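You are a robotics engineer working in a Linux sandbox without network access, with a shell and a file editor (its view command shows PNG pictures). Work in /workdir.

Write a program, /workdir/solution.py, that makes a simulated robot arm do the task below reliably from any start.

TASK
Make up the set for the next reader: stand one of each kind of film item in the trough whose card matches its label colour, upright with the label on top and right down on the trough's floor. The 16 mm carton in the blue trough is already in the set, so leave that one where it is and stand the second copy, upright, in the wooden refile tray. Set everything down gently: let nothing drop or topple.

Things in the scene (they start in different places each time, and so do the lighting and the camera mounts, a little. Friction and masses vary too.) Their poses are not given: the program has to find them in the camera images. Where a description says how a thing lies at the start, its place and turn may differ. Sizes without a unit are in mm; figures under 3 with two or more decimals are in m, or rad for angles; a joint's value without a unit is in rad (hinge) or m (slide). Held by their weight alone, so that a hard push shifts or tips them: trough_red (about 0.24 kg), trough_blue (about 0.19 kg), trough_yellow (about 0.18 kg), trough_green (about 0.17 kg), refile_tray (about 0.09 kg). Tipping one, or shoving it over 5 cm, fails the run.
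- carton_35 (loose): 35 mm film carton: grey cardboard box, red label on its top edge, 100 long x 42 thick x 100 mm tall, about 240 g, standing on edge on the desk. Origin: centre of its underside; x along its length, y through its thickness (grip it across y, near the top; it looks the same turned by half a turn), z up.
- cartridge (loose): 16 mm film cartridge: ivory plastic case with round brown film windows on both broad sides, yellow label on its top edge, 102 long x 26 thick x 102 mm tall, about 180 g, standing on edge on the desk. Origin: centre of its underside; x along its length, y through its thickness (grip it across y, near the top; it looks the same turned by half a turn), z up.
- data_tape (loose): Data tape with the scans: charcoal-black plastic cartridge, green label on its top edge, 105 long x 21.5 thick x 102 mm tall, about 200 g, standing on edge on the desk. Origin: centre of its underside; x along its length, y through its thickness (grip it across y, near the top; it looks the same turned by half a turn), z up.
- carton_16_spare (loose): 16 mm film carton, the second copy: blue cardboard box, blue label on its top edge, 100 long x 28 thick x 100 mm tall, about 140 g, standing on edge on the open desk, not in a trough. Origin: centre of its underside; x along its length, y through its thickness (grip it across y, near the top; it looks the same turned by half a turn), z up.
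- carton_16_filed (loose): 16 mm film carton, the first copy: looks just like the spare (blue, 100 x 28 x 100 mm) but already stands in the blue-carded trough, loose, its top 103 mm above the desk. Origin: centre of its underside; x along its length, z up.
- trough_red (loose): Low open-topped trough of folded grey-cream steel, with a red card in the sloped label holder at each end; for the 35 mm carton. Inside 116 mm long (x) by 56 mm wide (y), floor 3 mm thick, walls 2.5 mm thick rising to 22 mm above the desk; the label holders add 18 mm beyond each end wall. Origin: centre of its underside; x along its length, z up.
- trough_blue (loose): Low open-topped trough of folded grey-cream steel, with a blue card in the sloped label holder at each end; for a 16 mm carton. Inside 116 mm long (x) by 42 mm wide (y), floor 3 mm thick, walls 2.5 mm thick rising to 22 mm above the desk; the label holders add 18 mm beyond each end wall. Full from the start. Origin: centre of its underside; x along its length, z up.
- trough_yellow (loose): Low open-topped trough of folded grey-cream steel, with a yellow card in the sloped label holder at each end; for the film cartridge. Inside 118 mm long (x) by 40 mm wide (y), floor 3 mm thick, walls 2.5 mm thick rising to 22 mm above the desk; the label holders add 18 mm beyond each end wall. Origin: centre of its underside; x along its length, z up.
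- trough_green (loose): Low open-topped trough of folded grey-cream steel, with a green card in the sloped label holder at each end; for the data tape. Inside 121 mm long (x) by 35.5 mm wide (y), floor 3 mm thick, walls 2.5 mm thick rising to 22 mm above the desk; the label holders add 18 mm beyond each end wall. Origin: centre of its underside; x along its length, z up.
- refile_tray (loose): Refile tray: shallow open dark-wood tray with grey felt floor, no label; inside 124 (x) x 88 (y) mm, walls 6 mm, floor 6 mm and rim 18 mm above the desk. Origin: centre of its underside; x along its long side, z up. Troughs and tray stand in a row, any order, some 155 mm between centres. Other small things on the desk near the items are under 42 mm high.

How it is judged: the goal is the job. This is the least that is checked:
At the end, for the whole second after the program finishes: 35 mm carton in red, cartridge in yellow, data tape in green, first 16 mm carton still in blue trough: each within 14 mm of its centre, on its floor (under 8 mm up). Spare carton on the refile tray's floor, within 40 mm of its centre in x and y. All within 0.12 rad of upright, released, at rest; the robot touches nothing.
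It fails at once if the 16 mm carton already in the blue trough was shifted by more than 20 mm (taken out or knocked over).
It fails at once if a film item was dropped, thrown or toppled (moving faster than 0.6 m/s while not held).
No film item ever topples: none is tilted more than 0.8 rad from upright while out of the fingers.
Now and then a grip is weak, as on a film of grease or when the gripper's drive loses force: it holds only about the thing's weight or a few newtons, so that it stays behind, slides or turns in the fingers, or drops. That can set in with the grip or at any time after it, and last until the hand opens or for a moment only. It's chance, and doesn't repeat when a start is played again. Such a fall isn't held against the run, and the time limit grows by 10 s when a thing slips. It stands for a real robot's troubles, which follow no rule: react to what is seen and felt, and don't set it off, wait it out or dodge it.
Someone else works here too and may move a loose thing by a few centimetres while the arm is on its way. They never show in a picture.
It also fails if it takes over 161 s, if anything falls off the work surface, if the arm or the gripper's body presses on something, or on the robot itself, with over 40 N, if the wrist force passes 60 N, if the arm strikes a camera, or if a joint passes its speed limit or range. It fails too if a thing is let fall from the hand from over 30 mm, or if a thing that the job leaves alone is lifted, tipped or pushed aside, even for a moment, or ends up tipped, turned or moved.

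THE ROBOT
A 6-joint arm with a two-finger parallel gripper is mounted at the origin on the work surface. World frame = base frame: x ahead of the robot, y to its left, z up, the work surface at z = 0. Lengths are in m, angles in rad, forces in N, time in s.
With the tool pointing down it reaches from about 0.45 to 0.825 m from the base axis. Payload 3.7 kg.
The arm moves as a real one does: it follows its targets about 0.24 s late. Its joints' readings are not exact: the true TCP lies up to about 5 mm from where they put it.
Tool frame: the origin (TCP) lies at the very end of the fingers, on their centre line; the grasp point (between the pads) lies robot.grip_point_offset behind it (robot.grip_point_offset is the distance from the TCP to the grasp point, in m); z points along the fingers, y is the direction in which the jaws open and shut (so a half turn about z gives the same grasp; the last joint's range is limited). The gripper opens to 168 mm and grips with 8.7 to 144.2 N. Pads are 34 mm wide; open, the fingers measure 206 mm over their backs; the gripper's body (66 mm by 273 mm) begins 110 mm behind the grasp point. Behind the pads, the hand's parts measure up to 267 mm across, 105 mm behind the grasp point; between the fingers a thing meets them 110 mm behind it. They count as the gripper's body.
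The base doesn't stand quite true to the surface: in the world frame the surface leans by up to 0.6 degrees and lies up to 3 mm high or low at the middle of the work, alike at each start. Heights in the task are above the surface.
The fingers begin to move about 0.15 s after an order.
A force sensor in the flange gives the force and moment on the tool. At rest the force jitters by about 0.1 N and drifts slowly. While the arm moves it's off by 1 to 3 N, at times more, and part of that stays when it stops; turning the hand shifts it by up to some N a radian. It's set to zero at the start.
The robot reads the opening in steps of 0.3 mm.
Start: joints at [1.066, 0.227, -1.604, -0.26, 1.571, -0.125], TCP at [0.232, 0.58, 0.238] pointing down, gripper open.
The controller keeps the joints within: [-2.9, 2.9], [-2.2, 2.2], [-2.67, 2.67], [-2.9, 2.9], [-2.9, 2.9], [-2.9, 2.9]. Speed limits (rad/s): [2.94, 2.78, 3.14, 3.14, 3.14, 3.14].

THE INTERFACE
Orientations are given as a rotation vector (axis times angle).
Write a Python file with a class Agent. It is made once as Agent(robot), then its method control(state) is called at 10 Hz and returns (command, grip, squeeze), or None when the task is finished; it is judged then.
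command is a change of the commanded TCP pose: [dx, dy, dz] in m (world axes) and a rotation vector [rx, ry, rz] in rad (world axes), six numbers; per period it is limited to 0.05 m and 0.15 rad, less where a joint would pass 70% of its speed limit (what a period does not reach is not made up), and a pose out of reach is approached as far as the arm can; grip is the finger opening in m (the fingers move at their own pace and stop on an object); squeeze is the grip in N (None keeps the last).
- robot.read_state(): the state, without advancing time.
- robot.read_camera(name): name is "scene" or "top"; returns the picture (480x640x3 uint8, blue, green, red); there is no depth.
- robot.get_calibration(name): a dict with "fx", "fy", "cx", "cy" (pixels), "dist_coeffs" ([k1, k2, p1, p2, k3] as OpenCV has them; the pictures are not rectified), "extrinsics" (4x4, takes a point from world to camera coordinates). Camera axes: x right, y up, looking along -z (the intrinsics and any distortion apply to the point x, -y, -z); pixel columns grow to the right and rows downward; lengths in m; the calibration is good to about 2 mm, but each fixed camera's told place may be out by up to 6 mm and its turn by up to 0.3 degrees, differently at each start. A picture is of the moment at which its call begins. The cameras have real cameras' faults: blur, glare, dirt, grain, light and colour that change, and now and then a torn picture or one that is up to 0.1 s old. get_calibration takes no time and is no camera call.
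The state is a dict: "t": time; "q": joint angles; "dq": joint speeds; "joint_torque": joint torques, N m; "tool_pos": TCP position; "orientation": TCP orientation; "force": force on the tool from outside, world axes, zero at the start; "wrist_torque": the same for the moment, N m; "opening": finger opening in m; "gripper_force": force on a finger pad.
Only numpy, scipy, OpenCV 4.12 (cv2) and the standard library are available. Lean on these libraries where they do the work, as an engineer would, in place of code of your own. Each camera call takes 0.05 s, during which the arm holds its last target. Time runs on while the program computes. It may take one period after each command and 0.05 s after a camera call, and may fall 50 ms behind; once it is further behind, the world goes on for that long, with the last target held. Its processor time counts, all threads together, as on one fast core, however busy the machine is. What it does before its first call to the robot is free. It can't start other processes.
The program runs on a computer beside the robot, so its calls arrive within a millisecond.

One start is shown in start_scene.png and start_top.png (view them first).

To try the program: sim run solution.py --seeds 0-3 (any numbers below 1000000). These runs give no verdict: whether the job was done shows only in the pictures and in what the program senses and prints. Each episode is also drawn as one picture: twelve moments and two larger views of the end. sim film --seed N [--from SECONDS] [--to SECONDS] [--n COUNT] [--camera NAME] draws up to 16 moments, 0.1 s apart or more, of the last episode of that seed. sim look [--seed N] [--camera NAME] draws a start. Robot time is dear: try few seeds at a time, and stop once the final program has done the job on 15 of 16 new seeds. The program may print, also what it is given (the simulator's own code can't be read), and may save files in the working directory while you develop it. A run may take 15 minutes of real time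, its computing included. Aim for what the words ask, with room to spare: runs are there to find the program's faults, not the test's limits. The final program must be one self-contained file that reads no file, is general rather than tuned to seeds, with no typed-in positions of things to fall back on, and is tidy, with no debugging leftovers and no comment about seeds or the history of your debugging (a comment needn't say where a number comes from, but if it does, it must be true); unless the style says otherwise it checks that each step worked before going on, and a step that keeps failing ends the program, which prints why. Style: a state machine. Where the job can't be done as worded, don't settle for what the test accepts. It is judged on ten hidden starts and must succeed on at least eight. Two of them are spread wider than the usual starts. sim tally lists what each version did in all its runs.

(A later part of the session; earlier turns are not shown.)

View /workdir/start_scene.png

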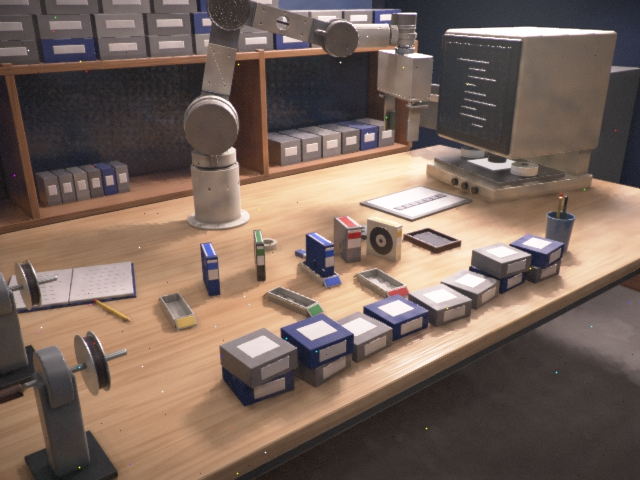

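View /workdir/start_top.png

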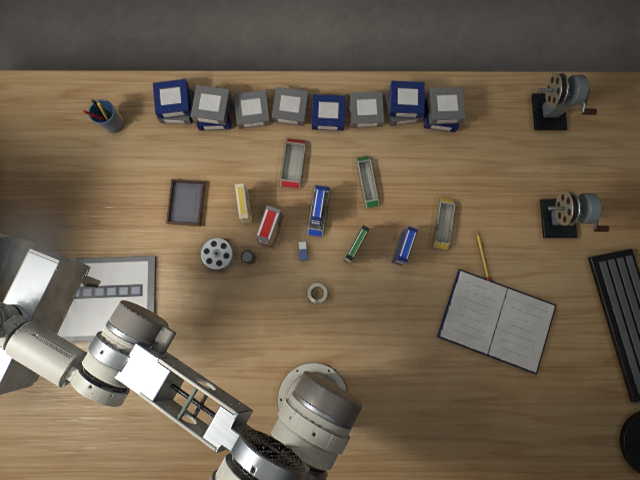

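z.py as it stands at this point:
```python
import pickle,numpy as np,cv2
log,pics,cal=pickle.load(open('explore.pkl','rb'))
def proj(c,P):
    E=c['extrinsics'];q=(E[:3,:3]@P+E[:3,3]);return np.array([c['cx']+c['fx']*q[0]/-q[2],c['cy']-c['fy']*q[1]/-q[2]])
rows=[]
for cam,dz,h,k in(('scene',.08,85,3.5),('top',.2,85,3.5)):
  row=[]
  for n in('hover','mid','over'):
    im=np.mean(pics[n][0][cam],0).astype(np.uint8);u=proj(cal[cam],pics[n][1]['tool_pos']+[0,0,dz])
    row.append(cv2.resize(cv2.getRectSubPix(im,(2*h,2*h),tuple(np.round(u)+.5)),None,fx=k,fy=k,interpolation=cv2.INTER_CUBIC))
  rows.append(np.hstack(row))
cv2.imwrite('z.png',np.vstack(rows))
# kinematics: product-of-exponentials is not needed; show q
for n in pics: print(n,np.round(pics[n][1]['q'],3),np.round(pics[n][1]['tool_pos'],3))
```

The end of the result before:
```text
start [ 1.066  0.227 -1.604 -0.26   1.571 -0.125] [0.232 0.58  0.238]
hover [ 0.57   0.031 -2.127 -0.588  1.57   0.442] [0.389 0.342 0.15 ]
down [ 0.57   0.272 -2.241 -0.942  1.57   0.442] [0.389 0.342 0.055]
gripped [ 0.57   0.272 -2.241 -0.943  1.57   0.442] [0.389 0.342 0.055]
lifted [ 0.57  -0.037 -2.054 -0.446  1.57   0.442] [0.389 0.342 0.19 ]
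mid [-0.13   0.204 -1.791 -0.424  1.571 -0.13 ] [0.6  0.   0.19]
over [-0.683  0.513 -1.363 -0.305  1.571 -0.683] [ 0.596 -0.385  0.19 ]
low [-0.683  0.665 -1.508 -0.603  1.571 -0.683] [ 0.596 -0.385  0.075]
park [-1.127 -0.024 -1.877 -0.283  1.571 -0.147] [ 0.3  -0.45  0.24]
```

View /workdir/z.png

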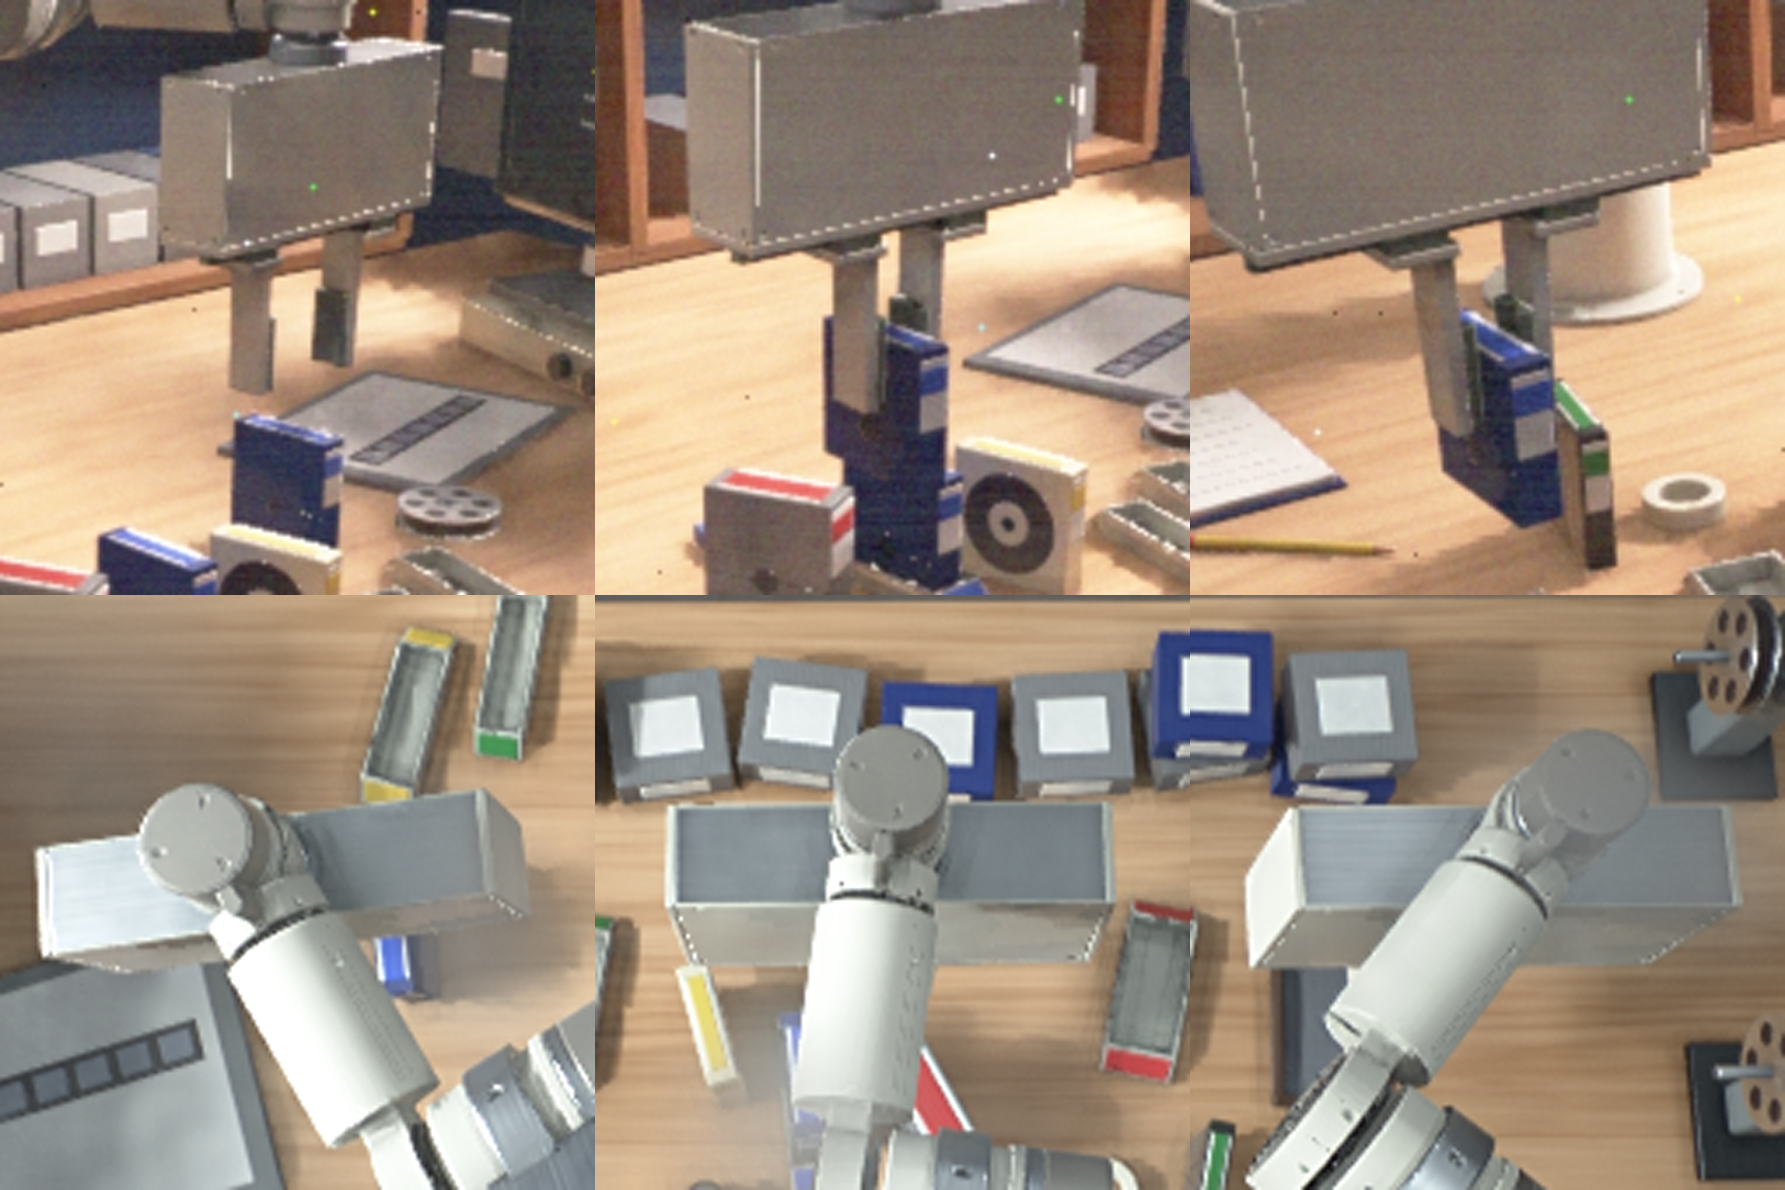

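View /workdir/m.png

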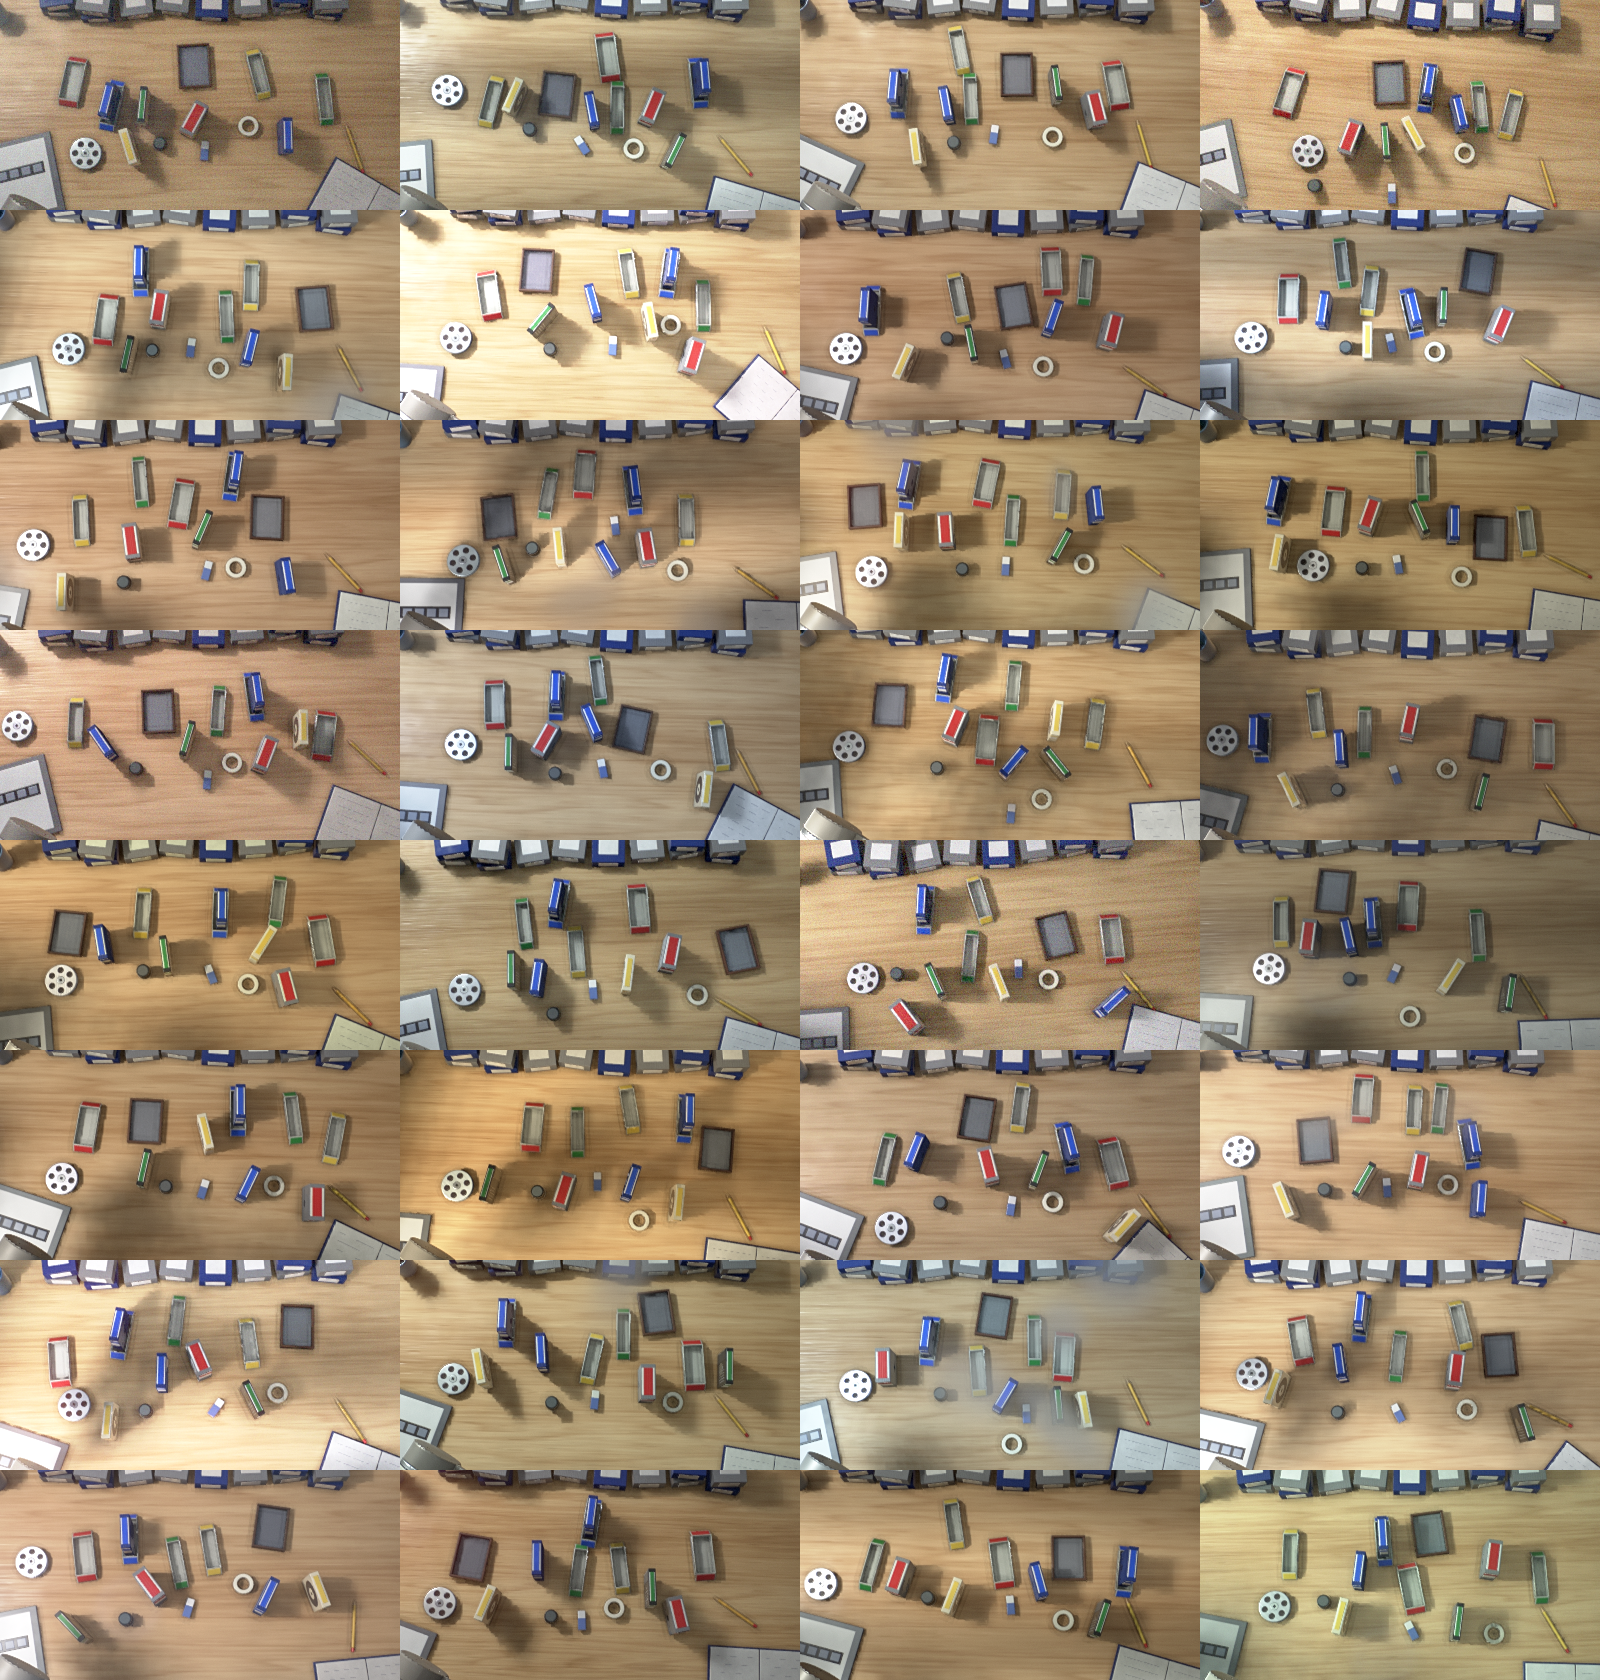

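```bash
cd /workdir; cat > part_vision.py <<'E'
import itertools
from collections import namedtuple

import cv2
import numpy as np
from scipy.optimize import least_squares
from scipy.spatial.transform import Rotation

cv2.setNumThreads(1)


# --------------------------------------------------------------------------- geometry

def pose(xyz=(0, 0, 0), yaw=0.0, pitch=0.0, roll=0.0):
    """4x4 transform: roll about x, then pitch about y, then yaw about z, then a shift."""
    T = np.eye(4)
    T[:3, :3] = Rotation.from_euler("xyz", (roll, pitch, yaw)).as_matrix()
    T[:3, 3] = xyz
    return T


def apply(T, points):
    return np.asarray(points, float) @ T[:3, :3].T + T[:3, 3]


def heading(T):
    """Direction of a frame's x axis on the desk, taken from its y axis."""
    return np.arctan2(-T[0, 1], T[1, 1])


def fold(angle):
    """The angle modulo half a turn, within a quarter turn of zero."""
    return (angle + np.pi / 2) % np.pi - np.pi / 2


def corners(lo, hi):
    return np.array(list(itertools.product(*zip(lo, hi))))


# --------------------------------------------------------------------------- shapes

RED, YELLOW, GREEN, BLUE = (45, 40, 200), (70, 195, 225), (60, 140, 45), (200, 85, 40)
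WHITE, STEEL, WOOD, FELT = (235, 235, 235), (160, 170, 170), (38, 42, 62), (118, 108, 104)


class Shape:
    """Flat coloured faces, listed in the order in which they are painted."""

    def __init__(self):
        self.faces, self.normals, self.regions, self.colours = [], [], [], [(0, 0, 0)]

    def face(self, points, normal, colour=None):
        """Add a face; without a colour it shares the region of the face before it."""
        if colour is not None:
            self.colours.append(colour)
        self.faces.append(np.array(points, float))
        self.normals.append(normal)
        self.regions.append(len(self.colours) - 1)

    def rect(self, axis, side, level, a, b, colour=None):
        """A rectangle square to an axis; a and b are its spans along the other two."""
        points = [(a[0], b[0]), (a[1], b[0]), (a[1], b[1]), (a[0], b[1])]
        self.face(np.insert(points, axis, level, axis=1), side * np.eye(3)[axis], colour)

    def box(self, lo, hi, colour, shade=0.7):
        for axis, side in itertools.product(range(3), (-1, 1)):
            a, b = [(lo[k], hi[k]) for k in range(3) if k != axis]
            self.rect(axis, side, (hi if side > 0 else lo)[axis], a, b,
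                      np.multiply(colour, 1 if axis == 2 else shade))

    def finish(self):
        self.points = np.vstack(self.faces)
        self.starts = np.cumsum([0] + [len(f) for f in self.faces])
        self.normals, self.colours = np.array(self.normals, float), np.array(self.colours, float)
        self.lo, self.hi = self.points.min(0), self.points.max(0)
        return self


def span(size):
    return -size / 2, size / 2


def item_shape(length, thick, tall, body, label, window=None):
    s = Shape()
    s.box((-length / 2, -thick / 2, 0), (length / 2, thick / 2, tall), body)
    s.rect(2, 1, tall, span(0.8 * length), span(0.88 * thick), WHITE)
    s.rect(2, 1, tall, span(0.8 * length), span(0.6 * thick), label)
    for side in (-1, 1):
        s.rect(0, side, side * length / 2, span(0.8 * thick), (0.46 * tall, 0.93 * tall),
               np.multiply(WHITE, 0.7))
        s.rect(0, side, side * length / 2, span(0.8 * thick), (0.71 * tall, 0.88 * tall),
               np.multiply(label, 0.7))
        if window:
            turn = np.linspace(0, 2 * np.pi, 16, endpoint=False)
            for radius, colour in ((0.41 * tall, window), (0.17 * tall, np.multiply(body, 0.7))):
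                s.face([(radius * np.cos(a), side * thick / 2, tall / 2 + radius * np.sin(a))
                        for a in turn], (0, side, 0), colour)
    return s.finish()


def holder_shape(length, width, wall, floor, rim, walls, inside, card=None):
    s = Shape()
    x, y = length / 2, width / 2
    X, Y = x + wall, y + wall
    s.rect(2, 1, floor, (-x, x), (-y, y), inside)
    for facing, ex, ey, base in ((-1, x, y, floor), (1, X, Y, 0)):
        for side in (-1, 1):
            s.rect(0, facing * side, side * ex, (-ey, ey), (base, rim), np.multiply(walls, 0.7))
            s.rect(1, facing * side, side * ey, (-ex, ex), (base, rim), np.multiply(walls, 0.7))
    for side in (-1, 1):
        s.rect(2, 1, rim, (-X, X), (side * y, side * Y), np.multiply(walls, 1.2) if side < 0 else None)
        s.rect(2, 1, rim, (side * x, side * X), (-Y, Y))
    for side in (-1, 1) if card else ():
        for margin, half, colour in ((0.0, Y, walls), (0.08, y, card)):
            s.face([(side * (X + 0.018 * f), h, rim - 0.020 * f) for f, h in
                    ((margin, -half), (1 - margin, -half), (1 - margin, half), (margin, half))],
                   (side * 0.74, 0, 0.67), colour)
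    return s.finish()


BODY_LO, BODY_HI = np.array([-0.033, -0.1365, 0.128]), np.array([0.033, 0.1365, 0.252])


def body_shape():
    """The gripper's body in the hand frame (origin at the TCP, z up the fingers)."""
    s = Shape()
    cuts = np.linspace(BODY_LO[1], BODY_HI[1], 5)
    xs, zs = (BODY_LO[0], BODY_HI[0]), (BODY_LO[2], BODY_HI[2])
    for ys in zip(cuts, cuts[1:]):
        s.rect(2, 1, zs[1], xs, ys, STEEL)
        s.rect(2, 1, zs[1], np.multiply(xs, 0.9), np.clip(ys, cuts[0] + 0.004, cuts[-1] - 0.004), STEEL)
        for side in (-1, 1):
            s.rect(0, side, side * xs[1], ys, zs, STEEL)
    for side in (-1, 1):
        s.rect(1, side, side * cuts[-1], xs, zs, STEEL)
    return s.finish()


BODY = body_shape()
SHAPES = {
    "carton_35": item_shape(0.100, 0.042, 0.100, (135, 130, 128), RED),
    "cartridge": item_shape(0.102, 0.026, 0.102, (205, 228, 235), YELLOW, window=(50, 55, 70)),
    "data_tape": item_shape(0.105, 0.0215, 0.102, (50, 48, 46), GREEN),
    "carton_16_spare": item_shape(0.100, 0.028, 0.100, (135, 55, 35), BLUE),
    "carton_16_filed": item_shape(0.100, 0.028, 0.100, (135, 55, 35), BLUE),
    "trough_red": holder_shape(0.116, 0.056, 0.0025, 0.003, 0.022, STEEL, (145, 152, 150), RED),
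    "trough_yellow": holder_shape(0.118, 0.040, 0.0025, 0.003, 0.022, STEEL, (135, 142, 140), YELLOW),
    "trough_green": holder_shape(0.121, 0.0355, 0.0025, 0.003, 0.022, STEEL, (135, 142, 140), GREEN),
    "trough_blue": holder_shape(0.116, 0.042, 0.0025, 0.003, 0.022, STEEL, (70, 65, 60), BLUE),
    "refile_tray": holder_shape(0.124, 0.088, 0.006, 0.006, 0.018, WOOD, FELT),
}
HOME = {"carton_35": "trough_red", "cartridge": "trough_yellow", "data_tape": "trough_green",
        "carton_16_spare": "refile_tray", "carton_16_filed": "trough_blue"}


# --------------------------------------------------------------------------- cameras

class Camera:
    """The told calibration plus a correction (turn and shift) that is estimated as the arm works."""

    def __init__(self, told):
        self.focal = np.array([told["fx"], told["fy"]])
        self.middle = np.array([told["cx"], told["cy"]])
        self.K = np.array([[told["fx"], 0, told["cx"]], [0, told["fy"], told["cy"]], [0, 0, 1]])
        self.dist = np.asarray(told["dist_coeffs"], float)
        self.told = np.linalg.inv(np.diag([1, -1, -1, 1]) @ np.asarray(told["extrinsics"]))
        self.correct(np.zeros(6))

    def correct(self, fix):
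        self.R = cv2.Rodrigues(np.array(fix[:3]))[0] @ self.told[:3, :3]
        self.centre = self.told[:3, 3] + fix[3:]

    def project(self, points):
        local = (np.reshape(points, (-1, 3)) - self.centre) @ self.R
        return cv2.projectPoints(local, np.zeros(3), np.zeros(3), self.K, self.dist)[0][:, 0]

    def hit(self, pixels, desk, height):
        """Where pixels' rays pass at a height above the desk z = desk . (1, x, y)."""
        flat = cv2.undistortPoints(np.reshape(pixels, (-1, 1, 2)).astype(float), self.K, self.dist)[:, 0]
        rays = np.c_[flat, np.ones(len(flat))] @ self.R.T
        normal = np.array([-desk[1], -desk[2], 1])
        return self.centre + rays * ((desk[0] + height - normal @ self.centre) / (rays @ normal))[:, None]


Fit = namedtuple("Fit", "T params likeness explained seen")


class View:
    """One picture, against which shapes are fitted by rendering and comparing."""

    FINE = 4      # samples per pixel side when rendering
    BLUR = 0.7    # pixels
    # Colour axes used in comparisons: brightness, and two colour differences that count more.
    AXES = np.array([[0.33, 0.33, 0.33], [0, -1.0, 1.0], [-0.8, 0.4, 0.4]], np.float32).T

    def __init__(self, camera, picture):
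        self.camera = camera
        self.picture = picture.astype(np.float32) @ self.AXES

    def window(self, points, margin):
        uv = self.camera.project(points)
        size = self.picture.shape[1::-1]
        lo = np.clip(np.floor(uv.min(0)) - margin, 0, np.subtract(size, 2)).astype(int)
        return lo, np.clip(np.ceil(uv.max(0)) + margin, lo + 2, size).astype(int)

    def coverage(self, shape, T, lo, hi):
        """Share of each pixel of the window covered by each region; region 0 is the background."""
        (w, h), n, count = hi - lo, self.FINE, len(shape.colours)
        points = apply(T, shape.points)
        uv = np.round(((self.camera.project(points) - lo + 0.5) * n - 0.5) * 16).astype(np.int32)
        towards = self.camera.centre - points[shape.starts[:-1]]
        ids = np.zeros((h * n, w * n), np.uint8)
        for k in np.flatnonzero(np.sum(shape.normals @ T[:3, :3].T * towards, 1) > 0):
            cv2.fillConvexPoly(ids, uv[shape.starts[k]:shape.starts[k + 1]], shape.regions[k], shift=4)
        cell = (np.arange(h * n) // n * w)[:, None] + np.arange(w * n) // n
        share = np.bincount((cell * count + ids).ravel(), minlength=h * w * count).astype(np.float32)
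        return cv2.GaussianBlur(share.reshape(h, w, count) / n ** 2, (5, 5), self.BLUR).reshape(-1, count)

    def clear_of(self, blockers, lo, hi):
        """1 where the window is not hidden by any of the convex point sets, else 0."""
        mask = np.ones((hi - lo)[::-1], np.uint8)
        for points in blockers:
            outline = cv2.convexHull(np.round(self.camera.project(points) - lo).astype(np.int32))
            cv2.fillConvexPoly(mask, outline, 0)
        return cv2.erode(mask, np.ones((3, 3), np.uint8)).astype(np.float32)

    def fit(self, shape, place, start, steps, blockers=(), rounds=8):
        """Adjust the parameters of the pose place(params), from start, until the shape matches.

        Each region's colour is free and the background is filled in from around the shape, so
        the light does not matter. steps gives each parameter's change for about half a pixel.
        """
        params, steps = np.array(start, float), np.array(steps, float)
        lo, hi = self.window(apply(place(params), shape.points), 7)
        patch = self.picture[lo[1]:hi[1], lo[0]:hi[0]]
        pixels, clear = patch.reshape(-1, 3), self.clear_of(blockers, lo, hi)
        trust, settled = 1.0, False
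        for done in range(rounds + 1):
            cover = self.coverage(shape, place(params), lo, hi)
            outside = (cover[:, 0] > 0.97).reshape(clear.shape).astype(np.float32)
            source = outside * (clear + 0.01)
            behind = sum(k * cv2.GaussianBlur(np.dstack([patch * source[..., None], source]), (0, 0), s)
                         for s, k in ((1.5, 1), (5, 0.002))).reshape(-1, 4)
            behind = behind[:, :3] / (behind[:, 3:] + 1e-9)
            used = (clear * cv2.dilate(1 - outside, np.ones((3, 3), np.uint8))).ravel()
            weight = used * trust
            share, own = cover[:, 1:], pixels - cover[:, :1] * behind
            solver = np.linalg.solve((share.T * weight) @ share + 0.05 * np.eye(share.shape[1]), share.T * weight)
            mean = weight @ pixels / (weight.sum() + 1e-9)
            colours = mean + solver @ (own - share.sum(1, keepdims=True) * mean)
            error = own - share @ colours
            if settled or done == rounds or used.sum() < 30:
                break
            size = np.linalg.norm(error, axis=1)
            trust = 1 / (1 + (size / (3 * np.median(size[used > 0]) + 3)) ** 2)
            slopes = []
            for step in np.diag(steps):
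                change = (self.coverage(shape, place(params + step), lo, hi)
                          - self.coverage(shape, place(params - step), lo, hi)) / 2
                slope = change[:, 1:] @ colours + change[:, :1] * behind
                slopes.append((slope - share @ (solver @ slope)).ravel())
            slopes = np.array(slopes)
            weighted = slopes * np.repeat(used * trust, 3)
            move = np.linalg.solve(weighted @ slopes.T + 50 * np.eye(len(steps)), weighted @ error.ravel())
            params += steps * np.clip(1.3 * move, -3, 3)
            settled = np.abs(move).max() < 0.08
        inside = used * (1 - cover[:, 0])
        seen = inside.sum() / ((1 - cover[:, 0]).sum() + 1e-9)
        if inside.sum() < 20:
            return Fit(place(params), params, 0.0, 0.0, seen)
        nominal = shape.colours[1:] @ self.AXES
        nominal *= np.sqrt(mean[0] / (inside @ share @ nominal[:, 0] / inside.sum()))
        expected = share @ nominal + cover[:, :1] * behind
        a, b = (v - used @ v / used.sum() for v in (pixels, expected))
        power = [used @ np.sum(u * v, 1) + 1e-9 for u, v in ((a, b), (a, a), (b, b), (error, error))]
        return Fit(place(params), params, power[0] / np.sqrt(power[1] * power[2]), 1 - power[3] / power[1], seen)


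class Plan:
    """The top picture redrawn as a map of the arm's working area, for searching by template."""

    CELL = 0.003
    LO, HI = np.array([0.20, -0.62]), np.array([0.83, 0.62])
    TURNS = np.radians(np.arange(-90, 90, 6))

    def __init__(self, view, desk, height):
        grid = np.stack(np.meshgrid(*map(np.arange, self.LO, self.HI, [self.CELL] * 2)), -1)
        level = desk[0] + grid @ desk[1:] + height
        uv = view.camera.project(np.dstack([grid, level])).reshape(grid.shape).astype(np.float32)
        self.image = cv2.remap(view.picture, uv, None, cv2.INTER_LINEAR, borderMode=cv2.BORDER_REPLICATE)
        self.ground = np.median(self.image[::4, ::4], axis=(0, 1))

    def template(self, shape, turn, tilt):
        """The shape seen from straight above on the desk's colour, and the pixels that count."""
        T, n = pose(yaw=turn) @ tilt, 4
        points = apply(T, shape.points)[:, :2] / self.CELL
        half = np.ceil(np.abs(points).max(0)).astype(int) + 2
        uv = np.round(((points + half + 0.5) * n - 0.5) * 16).astype(np.int32)
        size = 2 * half + 1
        image = np.full((*size[::-1] * n, 4), (*self.ground, 0), np.float32)
        colours = shape.colours @ View.AXES * self.ground[0] / 150
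        for k in np.flatnonzero(shape.normals @ T[2, :3] > 0.1):
            cv2.fillConvexPoly(image, uv[shape.starts[k]:shape.starts[k + 1]],
                               (*colours[shape.regions[k]], 1), shift=4)
        image = cv2.GaussianBlur(cv2.resize(image, size, interpolation=cv2.INTER_AREA), (3, 3), 0.7)
        return image[..., :3], (image[..., 3] > 0.02).astype(np.float32), half

    def search(self, shape, count, tilt=np.eye(4), turns=TURNS):
        """The count best places (x, y, yaw) for the shape, by normalised correlation."""
        best = np.full(self.image.shape[:2], -1, np.float32)
        yaws = np.zeros_like(best)
        squares = np.sum(self.image ** 2, 2)
        for turn in turns:
            image, mask, _ = self.template(shape, turn, tilt)
            area = mask.sum()
            kernel = (image - np.tensordot(mask, image, 2) / area) * mask[..., None]
            match = sum(cv2.filter2D(self.image[..., c], -1, kernel[..., c]) for c in range(3))
            spread = cv2.filter2D(squares, -1, mask) - np.sum(cv2.filter2D(self.image, -1, mask) ** 2, 2) / area
            score = match / np.sqrt((np.maximum(spread, 0) + 150 * area) * np.sum(kernel ** 2))
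            yaws[score > best] = turn
            best = np.maximum(best, score)
        found = []
        for _ in range(count):
            cell = cv2.minMaxLoc(best)[3]
            found.append((*(self.LO + self.CELL * np.array(cell)), float(yaws[cell[::-1]])))
            cv2.circle(best, cell, 10, -1, -1)
        return found
E
cat > t1.py <<'E'
from part_vision import *
import pickle,time,sys
log,pics,cal=pickle.load(open('explore.pkl','rb'))
def draw(img,cam,shape,T,k,off,col=(0,255,0)):
    P=apply(T,shape.points);uv=((cam.project(P)-off+.5)*k-.5)
    for i in np.flatnonzero(np.sum(shape.normals@T[:3,:3].T*(cam.centre-P[shape.starts[:-1]]),1)>0):
        cv2.polylines(img,[np.round(uv[shape.starts[i]:shape.starts[i+1]]*16).astype(np.int32)],True,col,1,cv2.LINE_AA,4)
if __name__=='__main__':
    top,sc=Camera(cal['top']),Camera(cal['scene']);desk=np.zeros(3)
    it,isc=[np.median(pics['start'][0][c],0) for c in('top','scene')]
    v,vs=View(top,it),View(sc,isc)
    o=cv2.resize(it[140:300,170:480].astype(np.uint8),None,fx=6,fy=6,interpolation=cv2.INTER_CUBIC)
    o2=cv2.resize(isc[170:345,150:460].astype(np.uint8),None,fx=6,fy=6,interpolation=cv2.INTER_CUBIC)
    plans={1:Plan(v,desk,.101),0:Plan(v,desk,.015)}
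    for n,s in SHAPES.items():
        t=time.process_time();c=plans[n in HOME].search(s,3);t1=time.process_time()
        pl=lambda p:pose((p[0],p[1],0),p[2])
        f=[v.fit(s,pl,x,(.0015,.0015,.03)) for x in c]
        print(n,'%.2f %.2f'%(t1-t,time.process_time()-t1),[(np.round(x.params,3).tolist(),round(float(x.likeness),2),round(float(x.explained),2)) for x in f])
        b=max(f,key=lambda x:x.likeness);draw(o,top,s,b.T,6,(170,140))
        g=vs.fit(s,pl,b.params,(.002,.002,.03),rounds=15);draw(o2,sc,s,g.T,6,(150,170));print('    ',np.round(g.params-b.params,4),g[2:])
    cv2.imwrite('z.png',np.vstack([o,o2]))
E
OMP_NUM_THREADS=1 python3 t1.py
```

View /workdir/z.png

```text
carton_35 0.67 0.06 [([0.522, -0.032, 0.49], 0.93, 0.95), ([0.545, -0.186, 1.502], 0.52, 0.38), ([0.532, -0.027, 0.493], 0.78, 0.71)]
     [-0.0038 -0.0003 -0.0159] (np.float64(0.4826667533637551), np.float64(0.6536838903682127), np.float32(0.99999946))
cartridge 0.62 0.06 [([0.585, 0.146, 0.28], 0.83, 0.92), ([0.6, 0.15, 0.275], 0.68, 0.8), ([0.576, 0.143, 0.277], 0.72, 0.8)]
     [-0.0308  0.0237 -0.0574] (np.float64(0.8147060315954456), np.float64(0.8781411001151995), np.float32(0.9999995))
data_tape 0.61 0.04 [([0.448, -0.258, -0.212], 0.75, 0.75), ([0.39, 0.342, 0.136], 0.53, 0.84), ([0.784, -0.373, -1.578], 0.14, 0.66)]
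     [-0.034   0.0152 -0.0111] (np.float64(0.8198936884999829), np.float64(0.8680121253781212), np.float32(0.99999905))
carton_16_spare 0.64 0.03 [([0.391, 0.342, 0.147], 0.92, 0.92), ([0.544, 0.067, 0.095], 0.81, 0.85), ([0.792, -0.041, 1.499], 0.33, 0.8)]
     [-0.037   0.0294 -0.0193] (np.float64(0.8066588640574414), np.float64(0.7536110889420148), np.float32(0.9999995))
carton_16_filed 0.66 0.03 [([0.391, 0.342, 0.147], 0.92, 0.92), ([0.544, 0.067, 0.095], 0.81, 0.85), ([0.792, -0.041, 1.499], 0.33, 0.8)]
     [-0.037   0.0294 -0.0193] (np.float64(0.8066588640574414), np.float64(0.7536110889420148), np.float32(0.9999995))
trough_red 0.77 0.08 [([0.637, -0.228, -0.217], 0.86, 0.81), ([0.593, -0.394, -0.043], 0.62, 0.87), ([0.201, -0.532, -0.022], 0.38, 0.63)]
     [-0.0304  0.0157  0.0047] (np.float64(0.8095709705754033), np.float64(0.8333061043137794), np.float32(0.99999887))
trough_yellow 0.74 0.05 [([0.583, 0.355, -0.223], 0.82, 0.79), ([0.398, 0.354, 0.142], 0.52, 0.58), ([0.817, -0.4, -1.643], 0.41, 0.53)]
     [-0.0033 -0.0147  0.2207] (np.float64(0.4655553014138673), np.float64(0.42999216701220977), np.float32(0.9999968))
trough_green 0.68 0.07 [([0.628, 0.268, -0.149], 0.84, 0.82), ([0.486, 0.29, -0.17], 0.56, 0.79), ([0.491, 0.252, 0.375], 0.45, 0.71)]
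     [-0.0239  0.0112  0.1325] (np.float64(0.6442667128094134), np.float64(0.5907304236489659), np.float32(0.9999985))
trough_blue 0.67 0.07 [([0.832, -0.249, -1.529], 0.51, 0.63), ([0.835, 0.109, -1.537], 0.51, 0.63), ([0.833, -0.283, -1.582], 0.4, 0.63)]
     [-0.0068  0.0074 -0.0729] (np.float64(0.48338594596635953), np.float64(0.6423779139497439), np.float32(0.9999988))
refile_tray 0.73 0.07 [([0.597, -0.386, -0.033], 0.92, 0.89), ([0.642, -0.24, -0.233], 0.58, 0.54), ([0.195, -0.545, -0.028], 0.25, 0.46)]
     [-0.0166  0.01   -0.0068] (np.float64(0.66571402093781), np.float64(0.693578257468626), np.float32(0.99999875))
```

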